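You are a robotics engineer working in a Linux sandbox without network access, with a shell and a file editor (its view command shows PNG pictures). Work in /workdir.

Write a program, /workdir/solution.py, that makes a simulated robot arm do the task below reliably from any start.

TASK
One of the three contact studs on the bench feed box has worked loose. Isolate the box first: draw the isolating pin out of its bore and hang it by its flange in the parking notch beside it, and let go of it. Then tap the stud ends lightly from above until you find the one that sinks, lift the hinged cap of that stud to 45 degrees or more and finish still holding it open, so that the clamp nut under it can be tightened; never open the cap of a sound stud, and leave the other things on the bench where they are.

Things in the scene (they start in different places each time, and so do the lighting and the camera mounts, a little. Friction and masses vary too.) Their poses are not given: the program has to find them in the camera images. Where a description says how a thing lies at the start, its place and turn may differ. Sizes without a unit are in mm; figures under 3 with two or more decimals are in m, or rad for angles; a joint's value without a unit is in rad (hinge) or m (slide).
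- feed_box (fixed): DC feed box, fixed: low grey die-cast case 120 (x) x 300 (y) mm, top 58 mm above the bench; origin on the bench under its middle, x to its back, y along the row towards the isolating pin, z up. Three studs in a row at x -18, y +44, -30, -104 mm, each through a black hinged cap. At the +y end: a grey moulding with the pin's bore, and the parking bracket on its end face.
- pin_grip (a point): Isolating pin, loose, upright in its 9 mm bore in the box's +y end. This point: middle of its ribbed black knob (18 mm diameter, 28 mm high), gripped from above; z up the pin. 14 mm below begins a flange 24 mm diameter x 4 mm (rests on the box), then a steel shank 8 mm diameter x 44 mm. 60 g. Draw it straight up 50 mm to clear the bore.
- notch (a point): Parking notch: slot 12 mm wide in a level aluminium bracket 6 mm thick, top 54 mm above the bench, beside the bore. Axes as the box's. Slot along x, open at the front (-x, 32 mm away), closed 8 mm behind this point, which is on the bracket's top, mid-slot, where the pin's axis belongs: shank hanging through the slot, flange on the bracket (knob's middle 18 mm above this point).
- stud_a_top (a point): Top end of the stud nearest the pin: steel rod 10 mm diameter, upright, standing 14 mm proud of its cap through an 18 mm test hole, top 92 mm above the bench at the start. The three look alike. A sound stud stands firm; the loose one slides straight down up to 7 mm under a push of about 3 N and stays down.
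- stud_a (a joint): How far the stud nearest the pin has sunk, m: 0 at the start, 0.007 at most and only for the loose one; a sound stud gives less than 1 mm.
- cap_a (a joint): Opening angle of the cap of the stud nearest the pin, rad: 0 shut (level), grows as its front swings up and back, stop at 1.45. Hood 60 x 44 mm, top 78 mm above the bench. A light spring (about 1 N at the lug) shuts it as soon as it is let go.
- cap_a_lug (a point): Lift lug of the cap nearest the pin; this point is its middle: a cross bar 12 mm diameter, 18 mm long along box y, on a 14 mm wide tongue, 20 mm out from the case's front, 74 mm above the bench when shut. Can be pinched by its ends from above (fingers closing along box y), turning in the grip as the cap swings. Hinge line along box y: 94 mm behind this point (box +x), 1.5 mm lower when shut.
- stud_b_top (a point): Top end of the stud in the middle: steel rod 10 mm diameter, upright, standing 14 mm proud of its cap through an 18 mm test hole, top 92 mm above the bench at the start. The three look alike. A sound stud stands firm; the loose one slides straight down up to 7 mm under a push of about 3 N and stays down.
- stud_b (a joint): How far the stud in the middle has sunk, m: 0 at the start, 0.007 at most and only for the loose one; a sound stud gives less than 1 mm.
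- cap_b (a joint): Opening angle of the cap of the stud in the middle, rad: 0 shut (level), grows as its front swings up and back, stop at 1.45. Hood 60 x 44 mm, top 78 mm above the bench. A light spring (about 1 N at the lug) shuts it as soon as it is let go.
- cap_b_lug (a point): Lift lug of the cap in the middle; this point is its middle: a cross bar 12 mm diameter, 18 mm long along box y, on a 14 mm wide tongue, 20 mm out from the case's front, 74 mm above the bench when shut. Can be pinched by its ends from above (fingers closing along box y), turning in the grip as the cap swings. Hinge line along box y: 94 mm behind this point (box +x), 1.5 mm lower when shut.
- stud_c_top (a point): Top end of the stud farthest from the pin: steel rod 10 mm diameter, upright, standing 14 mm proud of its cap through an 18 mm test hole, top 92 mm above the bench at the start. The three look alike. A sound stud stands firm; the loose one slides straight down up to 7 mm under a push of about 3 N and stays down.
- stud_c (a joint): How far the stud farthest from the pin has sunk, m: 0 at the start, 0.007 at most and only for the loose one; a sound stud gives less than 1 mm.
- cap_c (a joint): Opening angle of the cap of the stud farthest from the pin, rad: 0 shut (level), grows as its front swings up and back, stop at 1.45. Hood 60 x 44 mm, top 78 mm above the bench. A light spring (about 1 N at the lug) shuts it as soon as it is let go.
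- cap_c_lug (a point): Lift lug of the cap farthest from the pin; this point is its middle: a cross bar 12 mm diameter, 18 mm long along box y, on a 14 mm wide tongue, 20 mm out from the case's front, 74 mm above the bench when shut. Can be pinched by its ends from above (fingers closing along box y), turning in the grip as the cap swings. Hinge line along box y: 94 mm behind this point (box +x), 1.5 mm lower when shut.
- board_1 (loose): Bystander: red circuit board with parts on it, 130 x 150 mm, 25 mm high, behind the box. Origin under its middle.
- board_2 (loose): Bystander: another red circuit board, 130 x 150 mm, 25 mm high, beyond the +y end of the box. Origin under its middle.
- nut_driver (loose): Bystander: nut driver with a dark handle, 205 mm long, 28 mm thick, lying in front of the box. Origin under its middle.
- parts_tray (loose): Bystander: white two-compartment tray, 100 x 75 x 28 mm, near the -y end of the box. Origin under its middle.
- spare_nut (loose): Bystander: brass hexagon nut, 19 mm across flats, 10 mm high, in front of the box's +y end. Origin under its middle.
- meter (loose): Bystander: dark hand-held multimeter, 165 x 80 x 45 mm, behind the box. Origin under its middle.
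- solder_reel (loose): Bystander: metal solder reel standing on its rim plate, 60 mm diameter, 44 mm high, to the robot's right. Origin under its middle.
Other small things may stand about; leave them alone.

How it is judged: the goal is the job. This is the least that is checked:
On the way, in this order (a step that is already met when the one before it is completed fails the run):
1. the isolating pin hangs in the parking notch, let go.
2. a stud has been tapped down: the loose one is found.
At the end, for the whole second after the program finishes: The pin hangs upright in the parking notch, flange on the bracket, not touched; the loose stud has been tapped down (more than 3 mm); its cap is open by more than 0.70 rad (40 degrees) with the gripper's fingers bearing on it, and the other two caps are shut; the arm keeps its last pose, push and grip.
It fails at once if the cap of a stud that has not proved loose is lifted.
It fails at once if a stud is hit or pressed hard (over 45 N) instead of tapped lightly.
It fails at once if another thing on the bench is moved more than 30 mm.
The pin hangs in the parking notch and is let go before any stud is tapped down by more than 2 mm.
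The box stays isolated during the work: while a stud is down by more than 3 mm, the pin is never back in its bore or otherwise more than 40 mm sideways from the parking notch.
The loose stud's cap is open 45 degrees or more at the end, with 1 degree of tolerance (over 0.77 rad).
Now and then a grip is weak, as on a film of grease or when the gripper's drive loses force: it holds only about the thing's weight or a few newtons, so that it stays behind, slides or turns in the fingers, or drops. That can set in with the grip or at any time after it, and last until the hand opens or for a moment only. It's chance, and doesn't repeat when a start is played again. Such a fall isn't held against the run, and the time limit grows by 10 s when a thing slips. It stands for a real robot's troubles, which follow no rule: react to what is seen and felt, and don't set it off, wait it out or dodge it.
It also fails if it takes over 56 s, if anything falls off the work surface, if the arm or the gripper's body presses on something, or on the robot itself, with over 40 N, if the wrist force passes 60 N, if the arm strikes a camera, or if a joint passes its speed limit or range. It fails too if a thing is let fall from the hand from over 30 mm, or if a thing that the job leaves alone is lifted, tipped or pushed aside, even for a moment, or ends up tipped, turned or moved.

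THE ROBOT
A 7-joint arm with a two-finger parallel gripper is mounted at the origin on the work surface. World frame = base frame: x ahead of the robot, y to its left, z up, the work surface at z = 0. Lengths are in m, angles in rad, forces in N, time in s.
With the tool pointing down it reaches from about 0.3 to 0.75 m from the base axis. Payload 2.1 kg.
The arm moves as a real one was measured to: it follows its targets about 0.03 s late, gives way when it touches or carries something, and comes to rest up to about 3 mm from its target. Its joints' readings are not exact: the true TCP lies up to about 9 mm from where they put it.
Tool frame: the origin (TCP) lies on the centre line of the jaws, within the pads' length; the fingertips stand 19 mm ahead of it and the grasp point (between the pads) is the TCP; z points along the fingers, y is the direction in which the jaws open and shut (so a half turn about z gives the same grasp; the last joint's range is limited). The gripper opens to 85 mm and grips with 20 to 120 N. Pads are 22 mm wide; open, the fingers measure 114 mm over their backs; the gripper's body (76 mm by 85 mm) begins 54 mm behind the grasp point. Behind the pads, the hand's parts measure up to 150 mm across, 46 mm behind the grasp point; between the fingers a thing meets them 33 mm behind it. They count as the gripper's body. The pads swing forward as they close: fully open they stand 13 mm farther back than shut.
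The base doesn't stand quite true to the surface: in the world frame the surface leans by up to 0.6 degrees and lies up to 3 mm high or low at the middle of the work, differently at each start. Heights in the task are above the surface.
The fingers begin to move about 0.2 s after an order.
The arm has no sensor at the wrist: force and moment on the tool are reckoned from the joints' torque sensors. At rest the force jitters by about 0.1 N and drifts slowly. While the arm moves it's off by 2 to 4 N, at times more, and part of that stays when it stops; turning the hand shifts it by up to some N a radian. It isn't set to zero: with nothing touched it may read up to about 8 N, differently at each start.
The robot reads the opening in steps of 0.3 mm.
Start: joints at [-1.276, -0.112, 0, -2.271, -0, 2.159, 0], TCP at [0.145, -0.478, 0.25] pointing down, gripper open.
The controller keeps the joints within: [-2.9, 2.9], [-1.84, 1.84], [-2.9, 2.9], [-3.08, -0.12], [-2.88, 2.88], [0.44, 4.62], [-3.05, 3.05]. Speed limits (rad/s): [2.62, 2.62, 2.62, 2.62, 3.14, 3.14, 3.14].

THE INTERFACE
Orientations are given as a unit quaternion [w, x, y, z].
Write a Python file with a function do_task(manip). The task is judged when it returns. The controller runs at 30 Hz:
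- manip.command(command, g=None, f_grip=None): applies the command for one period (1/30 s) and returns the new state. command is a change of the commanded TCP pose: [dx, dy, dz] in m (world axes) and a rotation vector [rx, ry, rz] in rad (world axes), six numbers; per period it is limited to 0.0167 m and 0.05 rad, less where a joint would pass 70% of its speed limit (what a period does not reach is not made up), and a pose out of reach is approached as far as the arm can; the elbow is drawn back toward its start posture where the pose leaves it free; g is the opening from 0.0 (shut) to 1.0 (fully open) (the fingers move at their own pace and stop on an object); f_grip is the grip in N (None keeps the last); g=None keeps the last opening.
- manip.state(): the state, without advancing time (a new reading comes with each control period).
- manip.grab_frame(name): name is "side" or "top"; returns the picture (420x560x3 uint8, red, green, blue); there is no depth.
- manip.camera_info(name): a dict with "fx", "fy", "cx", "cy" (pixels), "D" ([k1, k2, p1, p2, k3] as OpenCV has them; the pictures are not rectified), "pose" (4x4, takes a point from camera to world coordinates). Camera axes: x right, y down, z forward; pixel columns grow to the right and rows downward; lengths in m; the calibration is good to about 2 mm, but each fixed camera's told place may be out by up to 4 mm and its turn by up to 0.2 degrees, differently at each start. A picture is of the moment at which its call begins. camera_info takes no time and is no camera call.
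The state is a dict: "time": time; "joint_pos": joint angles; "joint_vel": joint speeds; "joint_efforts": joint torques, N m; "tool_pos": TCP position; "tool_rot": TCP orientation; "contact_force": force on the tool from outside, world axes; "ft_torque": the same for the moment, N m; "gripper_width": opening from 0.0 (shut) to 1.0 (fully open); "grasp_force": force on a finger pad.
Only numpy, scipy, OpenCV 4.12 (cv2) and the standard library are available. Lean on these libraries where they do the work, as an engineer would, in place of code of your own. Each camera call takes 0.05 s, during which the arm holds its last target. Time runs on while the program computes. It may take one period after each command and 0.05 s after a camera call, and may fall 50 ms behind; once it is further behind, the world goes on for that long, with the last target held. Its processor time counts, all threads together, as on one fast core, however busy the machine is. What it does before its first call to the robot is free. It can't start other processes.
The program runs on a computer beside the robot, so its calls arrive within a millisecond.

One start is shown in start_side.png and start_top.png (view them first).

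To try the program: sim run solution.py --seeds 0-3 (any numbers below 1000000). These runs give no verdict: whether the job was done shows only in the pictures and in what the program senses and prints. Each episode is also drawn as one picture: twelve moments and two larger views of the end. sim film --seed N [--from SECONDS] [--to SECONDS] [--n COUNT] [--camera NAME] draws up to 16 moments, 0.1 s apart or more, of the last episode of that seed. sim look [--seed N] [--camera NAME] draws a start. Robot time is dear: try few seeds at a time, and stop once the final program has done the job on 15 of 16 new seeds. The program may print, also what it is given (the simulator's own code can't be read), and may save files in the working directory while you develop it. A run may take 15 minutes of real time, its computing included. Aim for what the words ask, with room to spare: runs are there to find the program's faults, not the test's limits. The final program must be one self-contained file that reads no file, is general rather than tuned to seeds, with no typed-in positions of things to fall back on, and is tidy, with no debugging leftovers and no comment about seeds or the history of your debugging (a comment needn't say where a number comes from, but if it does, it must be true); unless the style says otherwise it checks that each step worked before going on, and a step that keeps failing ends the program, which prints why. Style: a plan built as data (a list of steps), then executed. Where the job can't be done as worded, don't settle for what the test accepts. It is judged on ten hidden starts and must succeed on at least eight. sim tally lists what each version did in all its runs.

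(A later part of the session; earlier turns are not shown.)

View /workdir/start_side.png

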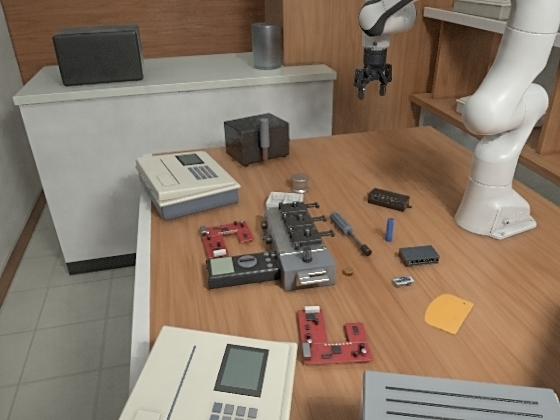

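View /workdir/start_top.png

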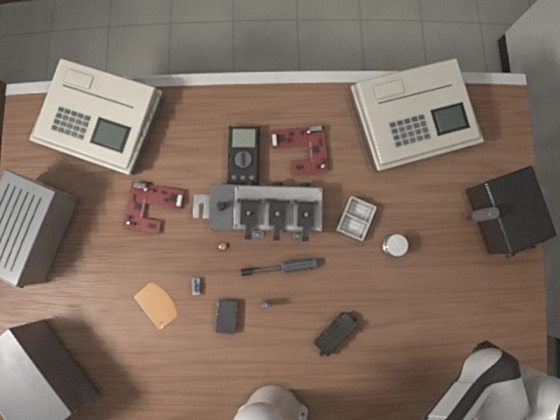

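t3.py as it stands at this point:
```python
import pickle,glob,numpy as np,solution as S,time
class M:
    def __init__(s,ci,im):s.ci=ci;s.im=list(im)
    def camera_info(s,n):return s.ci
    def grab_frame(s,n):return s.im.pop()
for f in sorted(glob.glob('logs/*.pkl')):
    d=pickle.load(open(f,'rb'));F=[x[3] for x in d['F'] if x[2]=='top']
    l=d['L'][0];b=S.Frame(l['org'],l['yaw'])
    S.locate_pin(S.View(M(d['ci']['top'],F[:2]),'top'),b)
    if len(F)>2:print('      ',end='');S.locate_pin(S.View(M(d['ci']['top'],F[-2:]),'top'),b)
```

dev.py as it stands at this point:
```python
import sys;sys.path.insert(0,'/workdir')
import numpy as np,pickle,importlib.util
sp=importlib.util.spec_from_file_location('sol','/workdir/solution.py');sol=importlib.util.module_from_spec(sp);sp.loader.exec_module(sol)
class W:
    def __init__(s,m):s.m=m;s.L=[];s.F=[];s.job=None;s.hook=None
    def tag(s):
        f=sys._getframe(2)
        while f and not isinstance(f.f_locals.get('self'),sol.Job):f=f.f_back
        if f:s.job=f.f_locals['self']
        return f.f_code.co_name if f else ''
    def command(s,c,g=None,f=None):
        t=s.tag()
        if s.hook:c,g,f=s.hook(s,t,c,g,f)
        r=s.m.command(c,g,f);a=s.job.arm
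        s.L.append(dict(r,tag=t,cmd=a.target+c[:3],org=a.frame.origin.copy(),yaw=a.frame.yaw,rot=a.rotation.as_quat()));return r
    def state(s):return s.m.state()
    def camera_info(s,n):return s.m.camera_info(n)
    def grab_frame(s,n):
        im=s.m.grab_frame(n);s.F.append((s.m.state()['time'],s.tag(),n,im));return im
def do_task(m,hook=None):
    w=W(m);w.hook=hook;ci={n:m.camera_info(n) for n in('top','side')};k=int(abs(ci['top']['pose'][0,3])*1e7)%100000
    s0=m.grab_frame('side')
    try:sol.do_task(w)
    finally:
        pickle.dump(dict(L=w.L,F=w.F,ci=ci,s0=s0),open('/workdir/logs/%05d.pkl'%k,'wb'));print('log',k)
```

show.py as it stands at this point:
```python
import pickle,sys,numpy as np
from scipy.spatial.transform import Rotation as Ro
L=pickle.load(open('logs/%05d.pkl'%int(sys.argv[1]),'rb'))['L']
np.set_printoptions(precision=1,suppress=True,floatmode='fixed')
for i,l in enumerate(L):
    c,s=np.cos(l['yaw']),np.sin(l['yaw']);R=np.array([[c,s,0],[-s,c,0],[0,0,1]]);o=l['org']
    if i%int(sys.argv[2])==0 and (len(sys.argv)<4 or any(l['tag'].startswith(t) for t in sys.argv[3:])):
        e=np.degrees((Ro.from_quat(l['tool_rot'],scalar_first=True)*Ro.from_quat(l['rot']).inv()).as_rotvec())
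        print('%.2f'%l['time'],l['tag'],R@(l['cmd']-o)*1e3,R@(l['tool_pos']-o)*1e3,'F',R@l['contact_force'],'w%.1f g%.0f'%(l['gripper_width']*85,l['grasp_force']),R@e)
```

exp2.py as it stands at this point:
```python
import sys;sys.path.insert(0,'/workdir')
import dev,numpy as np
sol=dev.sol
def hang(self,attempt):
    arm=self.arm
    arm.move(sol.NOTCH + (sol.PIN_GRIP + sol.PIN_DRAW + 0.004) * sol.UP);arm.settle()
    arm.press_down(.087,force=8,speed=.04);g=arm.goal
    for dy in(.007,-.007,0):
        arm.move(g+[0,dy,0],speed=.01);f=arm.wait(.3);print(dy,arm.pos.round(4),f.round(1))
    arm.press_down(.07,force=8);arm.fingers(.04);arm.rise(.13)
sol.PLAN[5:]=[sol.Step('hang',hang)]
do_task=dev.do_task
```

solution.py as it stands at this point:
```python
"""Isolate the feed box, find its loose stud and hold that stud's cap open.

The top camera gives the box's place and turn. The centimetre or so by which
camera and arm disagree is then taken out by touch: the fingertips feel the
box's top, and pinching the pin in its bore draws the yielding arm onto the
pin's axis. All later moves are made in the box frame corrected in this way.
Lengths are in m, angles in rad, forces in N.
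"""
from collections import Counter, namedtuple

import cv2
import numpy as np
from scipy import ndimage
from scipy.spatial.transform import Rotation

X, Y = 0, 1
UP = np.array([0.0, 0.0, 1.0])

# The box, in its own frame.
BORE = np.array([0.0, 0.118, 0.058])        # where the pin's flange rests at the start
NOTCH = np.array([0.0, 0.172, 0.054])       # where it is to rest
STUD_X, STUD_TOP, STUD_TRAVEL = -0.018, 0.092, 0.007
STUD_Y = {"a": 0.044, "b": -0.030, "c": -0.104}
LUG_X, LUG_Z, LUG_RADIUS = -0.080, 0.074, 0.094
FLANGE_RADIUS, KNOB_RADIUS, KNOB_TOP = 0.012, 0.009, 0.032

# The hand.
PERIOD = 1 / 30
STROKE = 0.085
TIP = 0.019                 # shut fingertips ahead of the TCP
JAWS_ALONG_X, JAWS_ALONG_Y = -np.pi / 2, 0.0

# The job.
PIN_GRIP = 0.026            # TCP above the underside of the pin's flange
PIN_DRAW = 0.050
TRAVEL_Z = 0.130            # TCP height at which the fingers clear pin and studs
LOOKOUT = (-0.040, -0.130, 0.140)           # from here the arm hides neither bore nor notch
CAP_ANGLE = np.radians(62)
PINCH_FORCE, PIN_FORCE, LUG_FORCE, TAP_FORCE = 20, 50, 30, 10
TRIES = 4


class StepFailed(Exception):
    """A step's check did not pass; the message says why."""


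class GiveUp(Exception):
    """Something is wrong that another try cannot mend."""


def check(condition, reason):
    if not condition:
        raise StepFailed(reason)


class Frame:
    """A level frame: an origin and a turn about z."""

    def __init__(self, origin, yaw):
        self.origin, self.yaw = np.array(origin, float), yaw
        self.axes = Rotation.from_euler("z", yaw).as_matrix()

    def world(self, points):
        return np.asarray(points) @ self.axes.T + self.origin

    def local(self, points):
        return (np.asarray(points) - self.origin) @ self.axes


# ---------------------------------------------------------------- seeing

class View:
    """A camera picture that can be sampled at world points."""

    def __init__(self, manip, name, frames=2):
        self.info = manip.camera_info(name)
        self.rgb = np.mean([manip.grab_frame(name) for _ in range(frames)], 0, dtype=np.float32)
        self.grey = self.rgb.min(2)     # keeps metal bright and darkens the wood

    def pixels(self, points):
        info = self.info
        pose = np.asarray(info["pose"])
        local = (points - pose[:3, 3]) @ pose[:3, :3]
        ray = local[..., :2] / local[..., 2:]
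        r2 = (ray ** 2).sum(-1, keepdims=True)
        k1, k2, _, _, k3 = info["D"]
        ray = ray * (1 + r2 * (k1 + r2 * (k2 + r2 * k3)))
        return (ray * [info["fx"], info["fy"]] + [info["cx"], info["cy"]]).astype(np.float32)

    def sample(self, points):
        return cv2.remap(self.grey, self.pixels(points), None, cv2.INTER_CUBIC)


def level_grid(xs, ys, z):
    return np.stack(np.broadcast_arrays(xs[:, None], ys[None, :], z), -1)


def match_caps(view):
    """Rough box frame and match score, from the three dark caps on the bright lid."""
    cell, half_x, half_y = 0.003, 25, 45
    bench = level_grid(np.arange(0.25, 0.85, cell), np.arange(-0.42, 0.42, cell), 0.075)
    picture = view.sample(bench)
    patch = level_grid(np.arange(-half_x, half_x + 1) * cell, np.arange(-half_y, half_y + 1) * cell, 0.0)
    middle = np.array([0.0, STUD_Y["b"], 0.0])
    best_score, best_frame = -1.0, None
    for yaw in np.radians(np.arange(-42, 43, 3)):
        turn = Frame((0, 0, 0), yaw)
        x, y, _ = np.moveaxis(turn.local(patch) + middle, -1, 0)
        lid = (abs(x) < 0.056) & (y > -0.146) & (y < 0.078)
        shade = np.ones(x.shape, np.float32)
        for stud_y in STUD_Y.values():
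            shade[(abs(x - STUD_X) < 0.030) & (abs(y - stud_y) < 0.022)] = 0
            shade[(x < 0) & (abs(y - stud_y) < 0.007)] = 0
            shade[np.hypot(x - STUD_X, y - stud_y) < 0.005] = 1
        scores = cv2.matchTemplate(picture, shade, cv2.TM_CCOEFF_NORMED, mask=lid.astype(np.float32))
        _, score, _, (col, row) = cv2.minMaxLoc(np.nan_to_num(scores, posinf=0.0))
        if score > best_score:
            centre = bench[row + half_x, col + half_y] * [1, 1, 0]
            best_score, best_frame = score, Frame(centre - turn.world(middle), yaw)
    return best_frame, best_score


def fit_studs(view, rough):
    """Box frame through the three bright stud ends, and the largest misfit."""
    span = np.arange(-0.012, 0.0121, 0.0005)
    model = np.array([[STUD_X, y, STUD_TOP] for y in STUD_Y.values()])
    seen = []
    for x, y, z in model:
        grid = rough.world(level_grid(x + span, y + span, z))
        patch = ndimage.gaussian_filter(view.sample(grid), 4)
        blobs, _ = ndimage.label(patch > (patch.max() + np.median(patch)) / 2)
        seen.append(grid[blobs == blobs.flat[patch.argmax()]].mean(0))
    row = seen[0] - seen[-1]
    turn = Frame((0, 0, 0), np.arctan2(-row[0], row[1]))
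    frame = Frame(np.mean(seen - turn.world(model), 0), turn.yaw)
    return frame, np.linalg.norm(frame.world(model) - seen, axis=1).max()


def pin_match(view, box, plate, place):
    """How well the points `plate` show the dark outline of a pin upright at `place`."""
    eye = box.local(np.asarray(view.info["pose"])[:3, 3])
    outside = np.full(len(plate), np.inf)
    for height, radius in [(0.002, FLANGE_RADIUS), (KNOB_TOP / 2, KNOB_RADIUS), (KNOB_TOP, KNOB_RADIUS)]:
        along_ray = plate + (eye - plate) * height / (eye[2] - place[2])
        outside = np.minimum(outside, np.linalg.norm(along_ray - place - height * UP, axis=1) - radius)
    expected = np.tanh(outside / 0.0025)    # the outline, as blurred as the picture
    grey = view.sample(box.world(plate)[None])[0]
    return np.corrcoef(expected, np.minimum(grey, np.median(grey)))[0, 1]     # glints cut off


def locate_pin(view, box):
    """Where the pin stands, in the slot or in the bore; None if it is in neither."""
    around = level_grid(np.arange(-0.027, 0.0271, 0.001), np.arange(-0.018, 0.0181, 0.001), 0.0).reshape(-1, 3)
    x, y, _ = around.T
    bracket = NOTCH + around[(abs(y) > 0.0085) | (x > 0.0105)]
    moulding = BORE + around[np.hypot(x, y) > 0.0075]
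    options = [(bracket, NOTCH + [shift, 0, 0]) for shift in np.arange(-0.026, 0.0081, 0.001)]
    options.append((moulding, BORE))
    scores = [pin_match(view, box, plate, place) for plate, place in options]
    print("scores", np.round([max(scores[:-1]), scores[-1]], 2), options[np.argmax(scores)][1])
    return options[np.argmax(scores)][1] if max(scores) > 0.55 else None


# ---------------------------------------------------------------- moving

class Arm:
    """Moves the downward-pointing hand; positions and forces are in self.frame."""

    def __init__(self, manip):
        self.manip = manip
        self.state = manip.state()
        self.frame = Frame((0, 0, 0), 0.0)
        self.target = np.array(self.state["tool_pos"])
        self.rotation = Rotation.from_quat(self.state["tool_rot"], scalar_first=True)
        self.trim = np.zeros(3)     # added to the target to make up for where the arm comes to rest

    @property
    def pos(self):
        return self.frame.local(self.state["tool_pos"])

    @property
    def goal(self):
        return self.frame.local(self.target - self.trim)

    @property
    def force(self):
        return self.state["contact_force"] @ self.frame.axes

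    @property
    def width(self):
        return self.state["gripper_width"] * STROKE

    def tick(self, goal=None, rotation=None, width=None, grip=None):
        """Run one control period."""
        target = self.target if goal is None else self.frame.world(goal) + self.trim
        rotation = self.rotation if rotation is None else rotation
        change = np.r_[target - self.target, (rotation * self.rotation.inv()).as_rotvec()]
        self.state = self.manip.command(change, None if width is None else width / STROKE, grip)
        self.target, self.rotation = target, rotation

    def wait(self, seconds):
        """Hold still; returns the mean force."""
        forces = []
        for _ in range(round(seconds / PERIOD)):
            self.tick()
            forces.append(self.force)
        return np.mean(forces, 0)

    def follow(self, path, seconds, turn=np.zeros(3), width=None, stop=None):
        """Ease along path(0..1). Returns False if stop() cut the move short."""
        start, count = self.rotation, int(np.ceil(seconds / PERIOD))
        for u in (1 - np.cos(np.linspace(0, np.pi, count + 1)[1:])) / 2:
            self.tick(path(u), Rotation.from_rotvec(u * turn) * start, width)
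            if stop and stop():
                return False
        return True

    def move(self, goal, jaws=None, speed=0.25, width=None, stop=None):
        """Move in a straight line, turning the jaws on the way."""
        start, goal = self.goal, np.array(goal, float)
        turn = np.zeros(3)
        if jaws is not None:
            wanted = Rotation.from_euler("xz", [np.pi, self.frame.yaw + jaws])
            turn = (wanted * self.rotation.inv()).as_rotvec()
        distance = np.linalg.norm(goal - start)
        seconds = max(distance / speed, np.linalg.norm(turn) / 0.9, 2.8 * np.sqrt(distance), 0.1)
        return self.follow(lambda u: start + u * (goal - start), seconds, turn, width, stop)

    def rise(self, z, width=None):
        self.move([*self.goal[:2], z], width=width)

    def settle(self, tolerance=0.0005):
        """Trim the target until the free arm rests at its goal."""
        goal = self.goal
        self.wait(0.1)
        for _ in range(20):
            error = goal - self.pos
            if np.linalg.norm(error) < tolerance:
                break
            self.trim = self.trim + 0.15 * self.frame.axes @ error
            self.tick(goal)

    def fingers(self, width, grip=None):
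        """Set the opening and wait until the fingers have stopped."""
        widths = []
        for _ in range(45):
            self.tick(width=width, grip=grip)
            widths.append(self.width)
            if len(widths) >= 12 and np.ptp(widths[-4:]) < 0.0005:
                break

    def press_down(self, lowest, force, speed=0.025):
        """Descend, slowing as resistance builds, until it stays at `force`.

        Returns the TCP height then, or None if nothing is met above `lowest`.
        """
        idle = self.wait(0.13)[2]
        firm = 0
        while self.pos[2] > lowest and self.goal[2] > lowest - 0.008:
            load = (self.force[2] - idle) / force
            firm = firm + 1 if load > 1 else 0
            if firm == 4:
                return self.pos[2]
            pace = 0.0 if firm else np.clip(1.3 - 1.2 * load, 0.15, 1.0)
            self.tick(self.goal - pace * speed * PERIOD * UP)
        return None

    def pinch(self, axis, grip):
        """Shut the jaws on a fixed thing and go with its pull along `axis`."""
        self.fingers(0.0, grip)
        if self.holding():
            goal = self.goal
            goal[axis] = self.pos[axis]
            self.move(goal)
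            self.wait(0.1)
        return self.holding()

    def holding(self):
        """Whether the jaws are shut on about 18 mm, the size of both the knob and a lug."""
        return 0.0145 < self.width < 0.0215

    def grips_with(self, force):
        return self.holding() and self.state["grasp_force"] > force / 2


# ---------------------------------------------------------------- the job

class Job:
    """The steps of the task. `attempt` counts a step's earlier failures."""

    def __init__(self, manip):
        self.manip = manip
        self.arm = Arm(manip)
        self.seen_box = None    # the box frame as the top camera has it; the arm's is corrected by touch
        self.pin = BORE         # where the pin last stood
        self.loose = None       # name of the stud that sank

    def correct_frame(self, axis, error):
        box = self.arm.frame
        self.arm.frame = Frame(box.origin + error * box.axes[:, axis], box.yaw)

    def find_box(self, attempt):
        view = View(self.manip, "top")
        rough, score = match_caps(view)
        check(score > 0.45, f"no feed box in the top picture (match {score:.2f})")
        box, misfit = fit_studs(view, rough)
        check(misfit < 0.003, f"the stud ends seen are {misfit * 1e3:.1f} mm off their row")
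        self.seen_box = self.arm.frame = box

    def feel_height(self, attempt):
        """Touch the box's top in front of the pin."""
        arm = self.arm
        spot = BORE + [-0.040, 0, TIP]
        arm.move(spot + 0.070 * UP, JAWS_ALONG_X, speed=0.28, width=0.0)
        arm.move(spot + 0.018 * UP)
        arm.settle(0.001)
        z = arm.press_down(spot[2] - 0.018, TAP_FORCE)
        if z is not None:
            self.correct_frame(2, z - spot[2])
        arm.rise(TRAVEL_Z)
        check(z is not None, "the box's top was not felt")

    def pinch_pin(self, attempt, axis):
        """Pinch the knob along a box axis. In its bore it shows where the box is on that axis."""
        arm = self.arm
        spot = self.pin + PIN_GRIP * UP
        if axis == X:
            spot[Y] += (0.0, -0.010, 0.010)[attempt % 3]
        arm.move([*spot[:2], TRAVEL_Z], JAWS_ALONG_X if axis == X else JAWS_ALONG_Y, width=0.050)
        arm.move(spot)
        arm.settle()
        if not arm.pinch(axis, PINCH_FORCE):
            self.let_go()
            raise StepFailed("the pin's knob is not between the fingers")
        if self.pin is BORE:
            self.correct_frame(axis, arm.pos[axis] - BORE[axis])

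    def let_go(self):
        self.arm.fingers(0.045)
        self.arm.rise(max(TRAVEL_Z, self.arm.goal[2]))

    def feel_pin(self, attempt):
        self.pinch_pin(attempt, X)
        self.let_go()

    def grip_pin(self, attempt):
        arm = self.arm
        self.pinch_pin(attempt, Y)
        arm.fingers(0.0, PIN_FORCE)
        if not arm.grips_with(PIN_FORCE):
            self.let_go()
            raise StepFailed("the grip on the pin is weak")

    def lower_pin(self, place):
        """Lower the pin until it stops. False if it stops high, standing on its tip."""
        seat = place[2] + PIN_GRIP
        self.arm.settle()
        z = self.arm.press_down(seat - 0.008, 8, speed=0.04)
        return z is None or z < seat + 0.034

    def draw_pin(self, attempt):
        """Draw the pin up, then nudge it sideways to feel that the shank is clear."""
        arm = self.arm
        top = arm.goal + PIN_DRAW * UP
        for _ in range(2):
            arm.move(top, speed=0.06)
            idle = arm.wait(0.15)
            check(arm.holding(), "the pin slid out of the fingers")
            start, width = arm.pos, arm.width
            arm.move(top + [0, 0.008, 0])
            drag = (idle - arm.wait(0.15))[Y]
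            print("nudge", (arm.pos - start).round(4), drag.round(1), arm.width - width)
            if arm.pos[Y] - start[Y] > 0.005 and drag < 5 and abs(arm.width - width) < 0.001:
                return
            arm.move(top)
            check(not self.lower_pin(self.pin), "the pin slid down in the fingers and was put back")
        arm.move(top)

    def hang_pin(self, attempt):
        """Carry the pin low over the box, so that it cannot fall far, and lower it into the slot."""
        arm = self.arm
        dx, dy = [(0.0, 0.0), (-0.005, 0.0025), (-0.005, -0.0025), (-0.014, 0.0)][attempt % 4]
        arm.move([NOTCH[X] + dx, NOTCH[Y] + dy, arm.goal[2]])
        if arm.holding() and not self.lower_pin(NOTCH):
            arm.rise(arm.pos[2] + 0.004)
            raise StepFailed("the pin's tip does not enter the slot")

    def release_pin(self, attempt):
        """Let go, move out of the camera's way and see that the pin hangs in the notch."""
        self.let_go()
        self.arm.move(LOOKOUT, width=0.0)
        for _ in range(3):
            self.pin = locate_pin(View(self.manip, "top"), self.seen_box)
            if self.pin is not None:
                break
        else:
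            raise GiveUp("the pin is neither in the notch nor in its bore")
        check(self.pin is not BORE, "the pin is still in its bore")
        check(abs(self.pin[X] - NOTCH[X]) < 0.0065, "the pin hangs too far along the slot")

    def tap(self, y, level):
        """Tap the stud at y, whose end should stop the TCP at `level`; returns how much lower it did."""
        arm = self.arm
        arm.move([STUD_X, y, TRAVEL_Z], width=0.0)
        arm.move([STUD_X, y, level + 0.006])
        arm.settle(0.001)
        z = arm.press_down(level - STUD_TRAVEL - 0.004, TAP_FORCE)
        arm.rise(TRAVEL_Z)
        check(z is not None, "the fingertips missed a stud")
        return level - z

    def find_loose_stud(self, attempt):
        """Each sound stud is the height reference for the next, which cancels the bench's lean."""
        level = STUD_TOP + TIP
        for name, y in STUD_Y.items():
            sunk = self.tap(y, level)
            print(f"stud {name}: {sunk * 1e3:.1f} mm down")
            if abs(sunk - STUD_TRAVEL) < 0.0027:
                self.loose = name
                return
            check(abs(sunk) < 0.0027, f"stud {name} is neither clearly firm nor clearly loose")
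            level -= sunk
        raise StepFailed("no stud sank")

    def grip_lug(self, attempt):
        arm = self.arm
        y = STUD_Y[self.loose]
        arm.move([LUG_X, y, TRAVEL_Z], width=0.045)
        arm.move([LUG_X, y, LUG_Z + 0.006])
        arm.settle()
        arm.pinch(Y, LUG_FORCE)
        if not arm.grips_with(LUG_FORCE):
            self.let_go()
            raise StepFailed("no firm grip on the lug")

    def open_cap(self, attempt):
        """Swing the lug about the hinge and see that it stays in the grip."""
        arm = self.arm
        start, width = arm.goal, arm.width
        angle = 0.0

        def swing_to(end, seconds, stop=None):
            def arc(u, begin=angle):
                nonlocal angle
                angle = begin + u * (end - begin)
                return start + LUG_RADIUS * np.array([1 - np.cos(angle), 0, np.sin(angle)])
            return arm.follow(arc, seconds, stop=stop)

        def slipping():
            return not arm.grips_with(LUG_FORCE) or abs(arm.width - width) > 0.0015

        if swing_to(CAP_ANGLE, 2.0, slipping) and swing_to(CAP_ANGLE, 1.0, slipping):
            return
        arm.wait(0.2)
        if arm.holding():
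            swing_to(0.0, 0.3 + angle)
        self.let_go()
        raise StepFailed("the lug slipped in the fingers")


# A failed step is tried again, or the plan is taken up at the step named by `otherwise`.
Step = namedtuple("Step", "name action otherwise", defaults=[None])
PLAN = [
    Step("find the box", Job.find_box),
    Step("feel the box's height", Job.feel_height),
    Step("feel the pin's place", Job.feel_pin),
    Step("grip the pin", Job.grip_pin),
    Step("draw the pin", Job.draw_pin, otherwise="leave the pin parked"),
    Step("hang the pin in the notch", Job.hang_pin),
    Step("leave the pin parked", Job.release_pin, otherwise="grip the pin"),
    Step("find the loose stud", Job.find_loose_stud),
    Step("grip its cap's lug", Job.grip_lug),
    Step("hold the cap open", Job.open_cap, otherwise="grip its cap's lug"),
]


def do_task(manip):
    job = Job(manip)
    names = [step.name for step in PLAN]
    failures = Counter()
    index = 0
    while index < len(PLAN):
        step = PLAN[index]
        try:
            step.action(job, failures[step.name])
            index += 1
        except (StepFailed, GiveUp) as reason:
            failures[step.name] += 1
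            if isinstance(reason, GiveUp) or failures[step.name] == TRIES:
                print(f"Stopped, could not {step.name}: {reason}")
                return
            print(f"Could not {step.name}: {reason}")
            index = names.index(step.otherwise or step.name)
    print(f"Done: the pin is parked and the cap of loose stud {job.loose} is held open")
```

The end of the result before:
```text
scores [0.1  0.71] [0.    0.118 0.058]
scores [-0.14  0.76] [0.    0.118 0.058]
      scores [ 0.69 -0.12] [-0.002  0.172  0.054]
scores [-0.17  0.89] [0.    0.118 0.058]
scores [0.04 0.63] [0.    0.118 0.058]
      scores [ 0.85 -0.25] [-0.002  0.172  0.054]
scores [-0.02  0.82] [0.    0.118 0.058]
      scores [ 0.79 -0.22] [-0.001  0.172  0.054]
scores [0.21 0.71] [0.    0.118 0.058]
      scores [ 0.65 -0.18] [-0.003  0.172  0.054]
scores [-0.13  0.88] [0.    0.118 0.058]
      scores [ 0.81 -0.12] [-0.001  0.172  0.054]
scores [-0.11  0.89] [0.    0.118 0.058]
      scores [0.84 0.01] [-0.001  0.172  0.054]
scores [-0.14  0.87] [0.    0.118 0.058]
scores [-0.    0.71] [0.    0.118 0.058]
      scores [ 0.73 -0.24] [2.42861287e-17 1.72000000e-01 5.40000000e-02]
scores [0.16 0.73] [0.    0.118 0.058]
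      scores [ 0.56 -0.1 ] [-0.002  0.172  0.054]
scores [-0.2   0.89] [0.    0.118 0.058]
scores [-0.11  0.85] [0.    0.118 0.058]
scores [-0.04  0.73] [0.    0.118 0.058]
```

```bash
cd /workdir; sed -i 's/np.minimum(grey, np.median(grey)))\[0, 1\]     # glints cut off/np.minimum(grey, np.percentile(grey, 22)))[0, 1]    # glints, shadows cut off/; s/max(scores) > 0.55/max(scores) > 0.45/' solution.py; python t3.py
```

```text
scores [0.11 0.67] [0.    0.118 0.058]
scores [-0.14  0.63] [0.    0.118 0.058]
      scores [ 0.74 -0.06] [-0.003  0.172  0.054]
scores [-0.15  0.8 ] [0.    0.118 0.058]
scores [0.08 0.58] [0.    0.118 0.058]
      scores [ 0.86 -0.15] [-0.003  0.172  0.054]
scores [-0.09  0.73] [0.    0.118 0.058]
      scores [ 0.79 -0.11] [-0.001  0.172  0.054]
scores [0.36 0.58] [0.    0.118 0.058]
      scores [ 0.64 -0.13] [-0.003  0.172  0.054]
scores [-0.15  0.83] [0.    0.118 0.058]
      scores [ 0.86 -0.08] [-0.001  0.172  0.054]
scores [-0.15  0.83] [0.    0.118 0.058]
      scores [0.84 0.02] [-0.001  0.172  0.054]
scores [-0.13  0.82] [0.    0.118 0.058]
scores [-0.01  0.62] [0.    0.118 0.058]
      scores [ 0.77 -0.16] [2.42861287e-17 1.72000000e-01 5.40000000e-02]
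scores [0.02 0.66] [0.    0.118 0.058]
      scores [ 0.59 -0.05] [-0.004  0.172  0.054]
scores [-0.13  0.85] [0.    0.118 0.058]
scores [-0.09  0.76] [0.    0.118 0.058]
scores [-0.03  0.65] [0.    0.118 0.058]
```

```bash
cd /workdir; python - <<'E'
s=open('solution.py').read()
a=s.index("def pin_match");b=s.index("# ---------------------------------------------------------------- moving")
s=s[:a]+'''def pin_outline(eye, plate, place):
    """0 where a pin upright at `place` hides the points `plate` from `eye`, else 1; blurred."""
    outside = np.full(plate.shape[:-1], np.inf)
    for height, radius in [(0.002, FLANGE_RADIUS), (KNOB_TOP / 2, KNOB_RADIUS), (KNOB_TOP, KNOB_RADIUS)]:
        along_ray = plate + (eye - plate) * height / (eye[2] - place[2])
        outside = np.minimum(outside, np.linalg.norm(along_ray - place - height * UP, axis=-1) - radius)
    return (1 + np.tanh(outside / 0.0025)) / 2


def locate_pin(view, box):
    """Where the pin stands, in the slot or in the bore; None if it is in neither."""
    eye = box.local(np.asarray(view.info["pose"])[:3, 3])
    around = level_grid(np.arange(-0.027, 0.0271, 0.001), np.arange(-0.018, 0.0181, 0.001), 0.0)
    x, y, _ = np.moveaxis(around, -1, 0)
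    in_slot = [NOTCH + [shift, 0, 0] for shift in np.arange(-0.026, 0.0081, 0.001)]
    best_score, best_place = 0.5, None
    for centre, solid, places in [(NOTCH, (abs(y) > 0.008) | (x > 0.010), in_slot),
                                  (BORE, np.hypot(x, y) > 0.0075, [BORE])]:
        grey = view.sample(box.world(centre + around))
        shade = np.minimum(grey / np.percentile(grey, 80, axis=0), 0.85)    # evens out streaks and glints
        for place in places:
            outline = pin_outline(eye, centre + around, place)
            score = np.corrcoef(outline[solid], shade[solid])[0, 1] if np.ptp(shade[solid]) else 0.0
            SC.append(score)
            if score > best_score:
                best_score, best_place = score, place
    print("scores", np.round([max(SC[:-1]), SC[-1]], 2), None if best_place is None else best_place.round(3)); SC.clear()
    return best_place
SC=[]

'''+s[b:]
open('solution.py','w').write(s)
E
python t3.py
```

```text
scores [0.   0.72] [0.    0.118 0.058]
scores [0.   0.72] [0.    0.118 0.058]
      scores [0.8 0. ] [-0.002  0.172  0.054]
scores [0.12 0.85] [0.    0.118 0.058]
scores [0.   0.61] [0.    0.118 0.058]
      scores [0.91 0.  ] [-0.003  0.172  0.054]
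scores [0.11 0.77] [0.    0.118 0.058]
      scores [0.86 0.  ] [-0.001  0.172  0.054]
scores [0.13 0.65] [0.    0.118 0.058]
      scores [ 0.63 -0.09] [-0.003  0.172  0.054]
scores [0.07 0.84] [0.    0.118 0.058]
      scores [0.91 0.  ] [-0.002  0.172  0.054]
scores [0.11 0.88] [0.    0.118 0.058]
      scores [0.9 0. ] [-0.001  0.172  0.054]
scores [0.   0.85] [0.    0.118 0.058]
scores [0.   0.68] [0.    0.118 0.058]
      scores [0.83 0.  ] [0.    0.172 0.054]
scores [0.1  0.71] [0.    0.118 0.058]
      scores [0.62 0.  ] [-0.002  0.172  0.054]
scores [-0.02  0.86] [0.    0.118 0.058]
scores [-0.04  0.76] [0.    0.118 0.058]
scores [0.   0.71] [0.    0.118 0.058]
```

```bash
cd /workdir; python - <<'E'
s=open('solution.py').read()
s=s.replace("            SC.append(score)\n","").replace("SC=[]\n","\n").replace("best_score, best_place = 0.5, None","best_score, best_place = 0.38, None")
import re
s=re.sub(r'    print\("scores".*\n','',s);s=re.sub(r' +print\("nudge".*\n','',s)
open('solution.py','w').write(s)
E
cat > inj.py <<'E'
import sys;sys.path.insert(0,'/workdir')
import dev,numpy as np
sol=dev.sol
def mk(cases):
    st=[{'n':None,'done':False} for _ in cases]
    def hook(w,t,c,g,f):
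        a=w.job.arm
        for (tag,cond,width,dur),s in zip(cases,st):
            if s['done']:continue
            if s['n'] is None and t==tag and cond(a):s['n']=0;print('inject',tag,round(a.state['time'],1))
            if s['n'] is not None:
                s['n']+=1
                if g is not None and g>.3:s['done']=True
                elif s['n']>dur:s['done']=True;g=0.
                else:g=width/85
        return c,g,f
    return hook
C={
'A':[('draw_pin',lambda a:a.pos[2]>.09,20,25),('open_cap',lambda a:a.pos[2]>.13,24,8)],
'B':[('hang_pin',lambda a:True,19,999),('open_cap',lambda a:a.pos[2]>.16,19,3)],
'C':[('draw_pin',lambda a:True,19.5,7)],
'D':[('draw_pin',lambda a:a.pos[2]>.13,19,999)],
}
def run(k):
    def do_task(m):
        if k=='E':
            o=sol.Job.hang_pin
            def h(self,attempt):
                if attempt==0:self.correct_frame(1,.004)
                o(self,attempt)
            sol.PLAN[5]=sol.PLAN[5]._replace(action=h)
        dev.do_task(m,mk(C.get(k,[])))
    return do_task
E
i=20; for k in A B C D E; do printf "import sys;sys.path.insert(0,'/workdir')\nimport inj\ndo_task=inj.run('$k')\n" > inj$k.py; sim run inj$k.py --seeds $i & i=$((i+1)); wait; done
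```

```text
seed 20: ran (43.13 s, 0.21 s of it while the program computed)
  peaks (forces smoothed over 0.04 s; joint_speed as a share of its limit): {'wrist_N': 11.18, 'joint_speed': 0.43}
  printed:
    inject draw_pin 13.0
    Could not draw the pin: the pin slid down in the fingers and was put back
    Could not leave the pin parked: the pin is still in its bore
    stud a: 6.1 mm down
    inject open_cap 35.4
    Could not hold the cap open: the lug slipped in the fingers
    Done: the pin is parked and the cap of loose stud a is held open
    log 46761
seed 20 drawn, picture: /workdir/pics/film_33_20.png
1 run
seed 21: ran (38.16 s, 0.21 s of it while the program computed)
  peaks (forces smoothed over 0.04 s; joint_speed as a share of its limit): {'wrist_N': 10.62, 'joint_speed': 0.43}
  printed:
    inject hang_pin 14.1
    Could not hang the pin in the notch: the pin's tip does not enter the slot
    stud a: -0.3 mm down
    stud b: 6.6 mm down
    inject open_cap 30.6
    Could not hold the cap open: the lug slipped in the fingers
    Done: the pin is parked and the cap of loose stud b is held open
    log 24970
seed 21 drawn, picture: /workdir/pics/film_34_21.png
1 run
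seed 22: ran (42.02 s, 0.13 s of it while the program computed)
  peaks (forces smoothed over 0.04 s; joint_speed as a share of its limit): {'wrist_N': 11.46, 'joint_speed': 0.43}
  printed:
    inject draw_pin 12.6
    Could not draw the pin: the pin slid out of the fingers
    Could not leave the pin parked: the pin is still in its bore
    Could not grip the pin: the grip on the pin is weak
    stud a: -0.2 mm down
    stud b: 6.5 mm down
    Done: the pin is parked and the cap of loose stud b is held open
    log 4509
seed 22 drawn, picture: /workdir/pics/film_35_22.png
1 run
seed 23: ran (42.75 s, 0.17 s of it while the program computed)
  peaks (forces smoothed over 0.04 s; joint_speed as a share of its limit): {'wrist_N': 10.78, 'joint_speed': 0.43}
  printed:
    inject draw_pin 13.0
    Could not leave the pin parked: the pin is still in its bore
    stud a: -0.7 mm down
    stud b: 6.3 mm down
    Done: the pin is parked and the cap of loose stud b is held open
    log 83709
seed 23 drawn, picture: /workdir/pics/film_36_23.png
1 run
seed 24: ran (47.98 s, 0.17 s of it while the program computed)
  peaks (forces smoothed over 0.04 s; joint_speed as a share of its limit): {'wrist_N': 11.2, 'joint_speed': 0.44}
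  printed:
    Could not hang the pin in the notch: the pin's tip does not enter the slot
    Could not hang the pin in the notch: the pin's tip does not enter the slot
    Could not leave the pin parked: the pin hangs too far along the slot
    stud a: 0.5 mm down
    stud b: 0.5 mm down
    stud c: 7.3 mm down
    Done: the pin is parked and the cap of loose stud c is held open
    log 50013
seed 24 drawn, picture: /workdir/pics/film_37_24.png
1 run
```

```bash
cd /workdir; echo A; python show.py 46761 5 draw | head -30; echo B; python show.py 24970 4 hang; echo C;  python show.py 4509 3 grip_pin draw | tail -75 | head -45; echo D; python show.py 83709 5 draw hang | head -40
```

View /workdir/pics/film_34_21.png

```text
A
12.89 draw_pin [ -0.2 119.0  87.0] [  0.4 117.9  84.8] F [ 0.5 -4.0 -1.8] w16.4 g49 [-0.1 -0.1 -0.0]
13.06 draw_pin [ -0.2 119.0  97.6] [  0.6 118.1  93.2] F [ 0.9 -3.5 -0.3] w16.4 g49 [-0.0 -0.2 -0.0]
13.22 draw_pin [ -0.2 119.0 112.2] [  0.1 117.9 109.4] F [ 0.8 -2.6 -1.2] w16.4 g49 [-0.0 -0.3 -0.0]
13.39 draw_pin [ -0.2 119.0 125.8] [  0.4 117.8 124.0] F [ 2.5 -4.1 -1.0] w20.1 g0 [-0.1 -0.3 -0.0]
13.56 draw_pin [ -0.2 119.0 133.5] [  0.2 117.7 133.3] F [-0.4 -3.6  0.5] w20.1 g0 [-0.1 -0.3 -0.0]
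13.72 draw_pin [ -0.2 119.0 134.2] [ -0.0 117.7 134.6] F [ 1.4 -3.9  0.3] w20.1 g0 [-0.1 -0.2 -0.0]
13.89 draw_pin [ -0.2 123.0 134.2] [ -0.4 119.0 134.6] F [ 2.0 -5.7 -1.2] w20.1 g0 [-0.1 -0.2  0.1]
14.06 draw_pin [ -0.2 127.0 134.2] [ -0.9 126.8 134.5] F [ 1.8 -3.6 -0.8] w20.1 g0 [ 0.0 -0.3  0.2]
14.22 draw_pin [ -0.2 125.8 134.2] [ -0.2 125.1 134.3] F [ 1.1 -2.5  0.8] w0.3 g0 [-0.0 -0.2 -0.0]
14.39 draw_pin [ -0.2 119.3 134.2] [  0.9 119.7 133.8] F [ 1.6 -2.6  1.9] w0.0 g0 [-0.2 -0.2 -0.0]
21.82 draw_pin [ -0.2 119.1  84.3] [ -0.1 118.0  84.3] F [ 0.1 -2.3  0.2] w16.4 g49 [-0.1 -0.1  0.0]
21.99 draw_pin [ -0.2 119.1  90.9] [  0.2 118.3  86.5] F [-0.1 -4.1 -0.3] w16.4 g49 [-0.0 -0.2  0.0]
22.16 draw_pin [ -0.2 119.1 104.4] [ -0.1 118.2 100.3] F [-0.6 -2.8 -0.8] w16.4 g49 [-0.0 -0.2 -0.0]
22.32 draw_pin [ -0.2 119.1 119.8] [ -0.3 118.1 117.1] F [ 0.5 -2.3 -1.8] w16.4 g49 [-0.0 -0.2 -0.0]
22.49 draw_pin [ -0.2 119.1 131.0] [ -0.2 118.1 129.4] F [ 1.0 -2.8 -1.7] w16.4 g49 [-0.1 -0.2 -0.0]
22.66 draw_pin [ -0.2 119.1 134.1] [  0.0 117.5 134.7] F [ 1.7 -2.9 -0.6] w16.4 g49 [-0.1 -0.2 -0.0]
22.82 draw_pin [ -0.2 120.2 134.1] [ -0.3 117.9 134.3] F [ 2.3 -4.7 -1.4] w16.4 g49 [-0.1 -0.2  0.0]
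22.99 draw_pin [ -0.2 126.8 134.1] [ -0.8 123.7 134.4] F [-0.2 -5.4 -0.2] w16.4 g49 [-0.0 -0.2  0.2]
23.16 draw_pin [ -0.2 127.1 134.1] [ -0.8 126.6 133.9] F [ 2.0 -4.5 -0.5] w16.4 g49 [-0.0 -0.2  0.2]
B
14.12 hang_pin [ -0.1 127.8 134.2] [ -0.7 126.5 134.1] F [-1.7  2.0  0.1] w16.1 g49 [-0.0 -0.2  0.1]
14.26 hang_pin [ -0.1 135.6 134.2] [ -0.5 128.9 134.3] F [-3.9  2.0 -0.9] w16.1 g49 [-0.0 -0.2  0.2]
14.39 hang_pin [ -0.1 150.1 134.2] [ -0.9 144.7 134.5] F [-2.3  0.1  1.9] w19.1 g3 [ 0.1 -0.3  0.2]
14.53 hang_pin [ -0.1 164.6 134.2] [ -1.3 162.2 134.5] F [-3.6  1.4  0.0] w19.1 g0 [ 0.2 -0.2  0.2]
14.66 hang_pin [ -0.1 172.3 134.2] [ -0.8 171.2 134.6] F [-2.7  2.2 -1.1] w19.1 g1 [ 0.2 -0.2  0.1]
15.86 hang_pin [  0.5 173.0 125.2] [  1.2 171.9 128.4] F [-3.0  1.7  8.3] w19.1 g4 [ 0.0 -0.3  0.1]
15.99 hang_pin [  0.5 173.0 130.8] [  1.2 171.6 129.2] F [-2.1  3.1 -0.3] w19.1 g3 [-0.0 -0.3  0.0]
16.12 hang_pin [ -0.4 173.5 132.0] [  0.7 171.7 131.6] F [-0.3  1.2  0.3] w19.1 g0 [-0.1 -0.2  0.1]
16.26 hang_pin [ -4.2 175.4 132.0] [ -2.2 173.7 131.9] F [-2.1  1.9  0.2] w19.1 g1 [-0.1 -0.1  0.2]
C
12.32 grip_pin [ -0.1 119.3  84.2] [  0.1 118.0  84.6] F [-2.0 -3.4 -5.0] w16.4 g49 [-0.1 -0.1 -0.0]
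12.42 grip_pin [ -0.1 119.3  84.2] [  0.1 118.0  84.6] F [-1.9 -3.6 -4.9] w16.4 g49 [-0.1 -0.1 -0.0]
12.52 grip_pin [ -0.1 119.3  84.2] [  0.1 118.0  84.6] F [-1.7 -3.6 -5.0] w16.4 g49 [-0.1 -0.1 -0.0]
12.62 grip_pin [ -0.1 119.3  84.2] [  0.1 118.0  84.6] F [-1.7 -3.8 -5.1] w16.4 g49 [-0.1 -0.1 -0.0]
12.72 draw_pin [ -0.1 119.3  86.0] [  0.1 118.0  84.7] F [-1.6 -3.4 -7.3] w16.4 g49 [-0.1 -0.1 -0.0]
12.82 draw_pin [ -0.1 119.3  91.0] [  0.6 118.1  86.7] F [-0.7 -2.4 -8.1] w16.4 g49 [-0.1 -0.2 -0.0]
12.92 draw_pin [ -0.1 119.3  98.6] [  0.7 118.0  94.0] F [-1.3 -3.3 -7.3] w19.4 g0 [-0.1 -0.3 -0.0]
13.02 draw_pin [ -0.1 119.3 107.6] [  0.4 118.0 104.8] F [-0.8 -5.3 -8.7] w19.4 g0 [-0.1 -0.3 -0.0]
13.12 draw_pin [ -0.1 119.3 116.9] [  0.2 118.1 114.9] F [-1.1 -3.5 -7.5] w11.0 g0 [-0.1 -0.3 -0.0]
13.22 draw_pin [ -0.1 119.3 125.1] [  0.2 118.0 123.1] F [-2.3 -4.8 -6.8] w0.0 g0 [-0.1 -0.3 -0.0]
13.32 draw_pin [ -0.1 119.3 131.1] [  0.2 118.0 129.9] F [ 0.2 -3.4 -7.6] w0.0 g0 [-0.1 -0.3 -0.0]
13.42 draw_pin [ -0.1 119.3 134.0] [  0.0 118.0 134.2] F [-1.0 -3.8 -7.6] w0.0 g0 [-0.1 -0.2 -0.0]
13.52 draw_pin [ -0.1 119.3 134.2] [ -0.2 118.0 134.9] F [ 0.1 -3.9 -7.3] w0.0 g0 [-0.1 -0.2 -0.0]
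18.82 grip_pin [ -0.1 118.8  84.2] [ -0.1 117.9  84.3] F [ 0.4 -3.7 -6.1] w17.4 g9 [-0.0 -0.0  0.1]
18.92 grip_pin [ -0.1 118.8  84.2] [ -0.1 117.9  84.2] F [ 0.4 -3.7 -6.2] w17.4 g8 [-0.0 -0.0  0.1]
19.02 grip_pin [ -0.1 118.8  84.2] [ -0.1 118.0  84.2] F [ 0.5 -3.7 -6.1] w17.4 g8 [-0.1 -0.0  0.0]
19.12 grip_pin [ -0.1 118.8  84.2] [ -0.1 118.0  84.2] F [ 0.4 -3.5 -6.0] w17.4 g8 [-0.1 -0.0  0.0]
22.02 grip_pin [ -0.0 118.9  84.3] [  0.0 118.0  84.4] F [-0.2 -3.3 -5.0] w16.4 g49 [-0.1 -0.1 -0.0]
22.12 grip_pin [ -0.0 118.9  84.3] [  0.0 118.0  84.4] F [-0.3 -3.1 -5.2] w16.4 g49 [-0.1 -0.1 -0.0]
22.22 grip_pin [ -0.0 118.9  84.3] [  0.0 118.0  84.4] F [-0.3 -3.3 -5.2] w16.4 g49 [-0.1 -0.1  0.0]
22.32 grip_pin [ -0.0 118.9  84.3] [  0.0 118.0  84.4] F [-0.3 -3.2 -4.9] w16.4 g49 [-0.1 -0.1  0.0]
22.42 draw_pin [ -0.0 118.9  86.0] [  0.1 117.9  84.5] F [-0.5 -3.2 -6.2] w16.4 g49 [-0.1 -0.1 -0.0]
22.52 draw_pin [ -0.0 118.9  91.0] [  0.3 118.0  86.5] F [-2.1 -2.6 -6.9] w16.4 g49 [-0.1 -0.1 -0.0]
22.62 draw_pin [ -0.0 118.9  98.6] [  0.2 118.0  93.5] F [ -0.6  -3.8 -10.0] w16.4 g49 [-0.1 -0.2  0.0]
22.72 draw_pin [ -0.0 118.9 107.7] [  0.1 118.0 104.1] F [-0.2 -3.4 -8.3] w16.4 g49 [-0.1 -0.2 -0.0]
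22.82 draw_pin [ -0.0 118.9 117.0] [ -0.0 117.9 114.3] F [-0.6 -4.5 -6.6] w16.4 g49 [-0.1 -0.2 -0.0]
22.92 draw_pin [ -0.0 118.9 125.2] [ -0.1 117.9 122.8] F [-0.4 -4.1 -8.8] w16.4 g49 [-0.1 -0.2 -0.0]
23.02 draw_pin [ -0.0 118.9 131.2] [ -0.0 117.8 129.5] F [ 0.2 -3.4 -9.0] w16.4 g49 [-0.1 -0.2 -0.0]
23.12 draw_pin [ -0.0 118.9 134.1] [ -0.0 117.5 133.9] F [-2.4 -4.3 -8.6] w16.4 g49 [-0.1 -0.2 -0.0]
23.22 draw_pin [ -0.0 118.9 134.3] [ -0.3 117.5 134.6] F [-1.6 -4.0 -8.4] w16.4 g49 [-0.1 -0.2 -0.0]
23.32 draw_pin [ -0.0 119.2 134.3] [ -0.3 117.6 134.3] F [-1.4 -3.3 -7.0] w16.4 g49 [-0.1 -0.1 -0.0]
23.42 draw_pin [ -0.0 122.9 134.3] [ -0.5 119.0 134.2] F [-1.6 -4.4 -7.7] w16.4 g49 [-0.1 -0.1  0.1]
23.52 draw_pin [ -0.0 126.5 134.3] [ -0.8 123.8 134.2] F [-0.9 -5.3 -5.9] w16.4 g49 [-0.1 -0.1  0.2]
23.62 draw_pin [ -0.0 126.9 134.3] [ -1.1 127.2 134.2] F [-1.4 -2.8 -6.7] w16.4 g49 [-0.1 -0.1  0.2]
D
12.35 draw_pin [ -0.0 119.1  86.0] [ -0.1 117.9  84.4] F [-6.0  6.9 -1.1] w16.4 g49 [-0.1 -0.0 -0.0]
12.52 draw_pin [ -0.0 119.1  95.8] [  0.4 117.9  90.8] F [-5.4  6.3 -2.6] w16.4 g49 [-0.1 -0.2 -0.0]
12.68 draw_pin [ -0.0 119.1 110.8] [  0.1 118.0 107.7] F [-6.6  6.7 -3.0] w16.4 g49 [-0.1 -0.3 -0.0]
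12.85 draw_pin [ -0.0 119.1 125.1] [ -0.1 118.0 122.7] F [-6.1  6.0 -2.5] w16.4 g49 [-0.1 -0.2 -0.0]
13.02 draw_pin [ -0.0 119.1 133.4] [ -0.0 117.7 132.7] F [-5.6  6.0 -0.5] w16.4 g49 [-0.1 -0.2 -0.0]
13.18 draw_pin [ -0.0 119.1 134.2] [ -0.3 117.7 134.4] F [-6.8  7.9 -1.9] w16.4 g49 [-0.1 -0.2 -0.0]
13.35 draw_pin [ -0.0 123.1 134.2] [ -0.5 119.3 134.2] F [-7.7  4.7 -0.5] w19.1 g0 [-0.1 -0.1  0.1]
13.52 draw_pin [ -0.0 127.1 134.2] [ -1.0 127.2 134.4] F [-7.4  5.9 -0.7] w19.1 g0 [-0.0 -0.2  0.2]
13.68 hang_pin [ -0.0 128.4 134.2] [ -0.8 125.5 134.4] F [-6.5  4.4 -1.0] w19.1 g0 [-0.1 -0.2  0.0]
13.85 hang_pin [ -0.0 142.1 134.2] [ -0.7 135.3 134.6] F [-7.2  3.4  0.0] w19.1 g0 [-0.0 -0.2  0.2]
14.02 hang_pin [ -0.0 161.3 134.2] [ -1.1 158.8 134.4] F [-5.9  4.4 -0.4] w19.1 g0 [ 0.1 -0.2  0.2]
14.18 hang_pin [ -0.0 172.3 134.2] [ -1.0 172.0 134.4] F [-5.8  6.3 -2.0] w19.1 g0 [ 0.2 -0.2  0.1]
22.95 draw_pin [  0.0 118.8  84.2] [  0.2 117.9  84.0] F [-6.9  6.9 -1.5] w16.4 g49 [-0.0 -0.0  0.1]
23.12 draw_pin [  0.0 118.8  90.8] [  0.5 118.0  86.3] F [-7.1  7.0 -2.9] w16.4 g49 [-0.0 -0.1  0.1]
23.28 draw_pin [  0.0 118.8 104.4] [  0.2 117.9 100.3] F [-7.9  5.9 -4.2] w16.4 g49 [-0.1 -0.2  0.0]
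23.45 draw_pin [  0.0 118.8 119.7] [ -0.1 117.9 117.1] F [-6.5  7.7 -3.4] w16.4 g49 [-0.1 -0.2 -0.0]
23.62 draw_pin [  0.0 118.8 131.0] [ -0.1 117.7 129.3] F [-5.6  6.5 -1.7] w16.4 g49 [-0.1 -0.2 -0.0]
23.78 draw_pin [  0.0 118.8 134.0] [ -0.2 117.3 134.5] F [-5.5  6.6 -2.7] w16.4 g49 [-0.1 -0.2 -0.0]
23.95 draw_pin [  0.0 120.0 134.0] [ -0.4 117.7 134.0] F [-6.5  4.1 -1.7] w16.4 g49 [-0.1 -0.1  0.0]
24.12 draw_pin [  0.0 126.5 134.0] [ -0.8 123.7 134.1] F [-7.5  6.1 -1.1] w16.4 g49 [-0.1 -0.1  0.2]
24.28 draw_pin [  0.0 126.8 134.0] [ -1.1 126.6 134.1] F [-6.0  6.8 -1.9] w16.4 g49 [-0.1 -0.1  0.2]
24.45 hang_pin [  0.0 134.2 134.0] [ -1.0 128.1 134.1] F [-6.7  3.3 -1.9] w16.4 g49 [-0.1 -0.1  0.1]
24.62 hang_pin [  0.0 151.7 134.0] [ -0.9 147.3 134.0] F [-7.2  3.6  0.1] w16.4 g49 [ 0.1 -0.2  0.2]
24.78 hang_pin [  0.0 167.9 134.0] [ -1.2 166.5 133.8] F [-6.9  6.2 -1.8] w16.4 g49 [ 0.2 -0.2  0.2]
```

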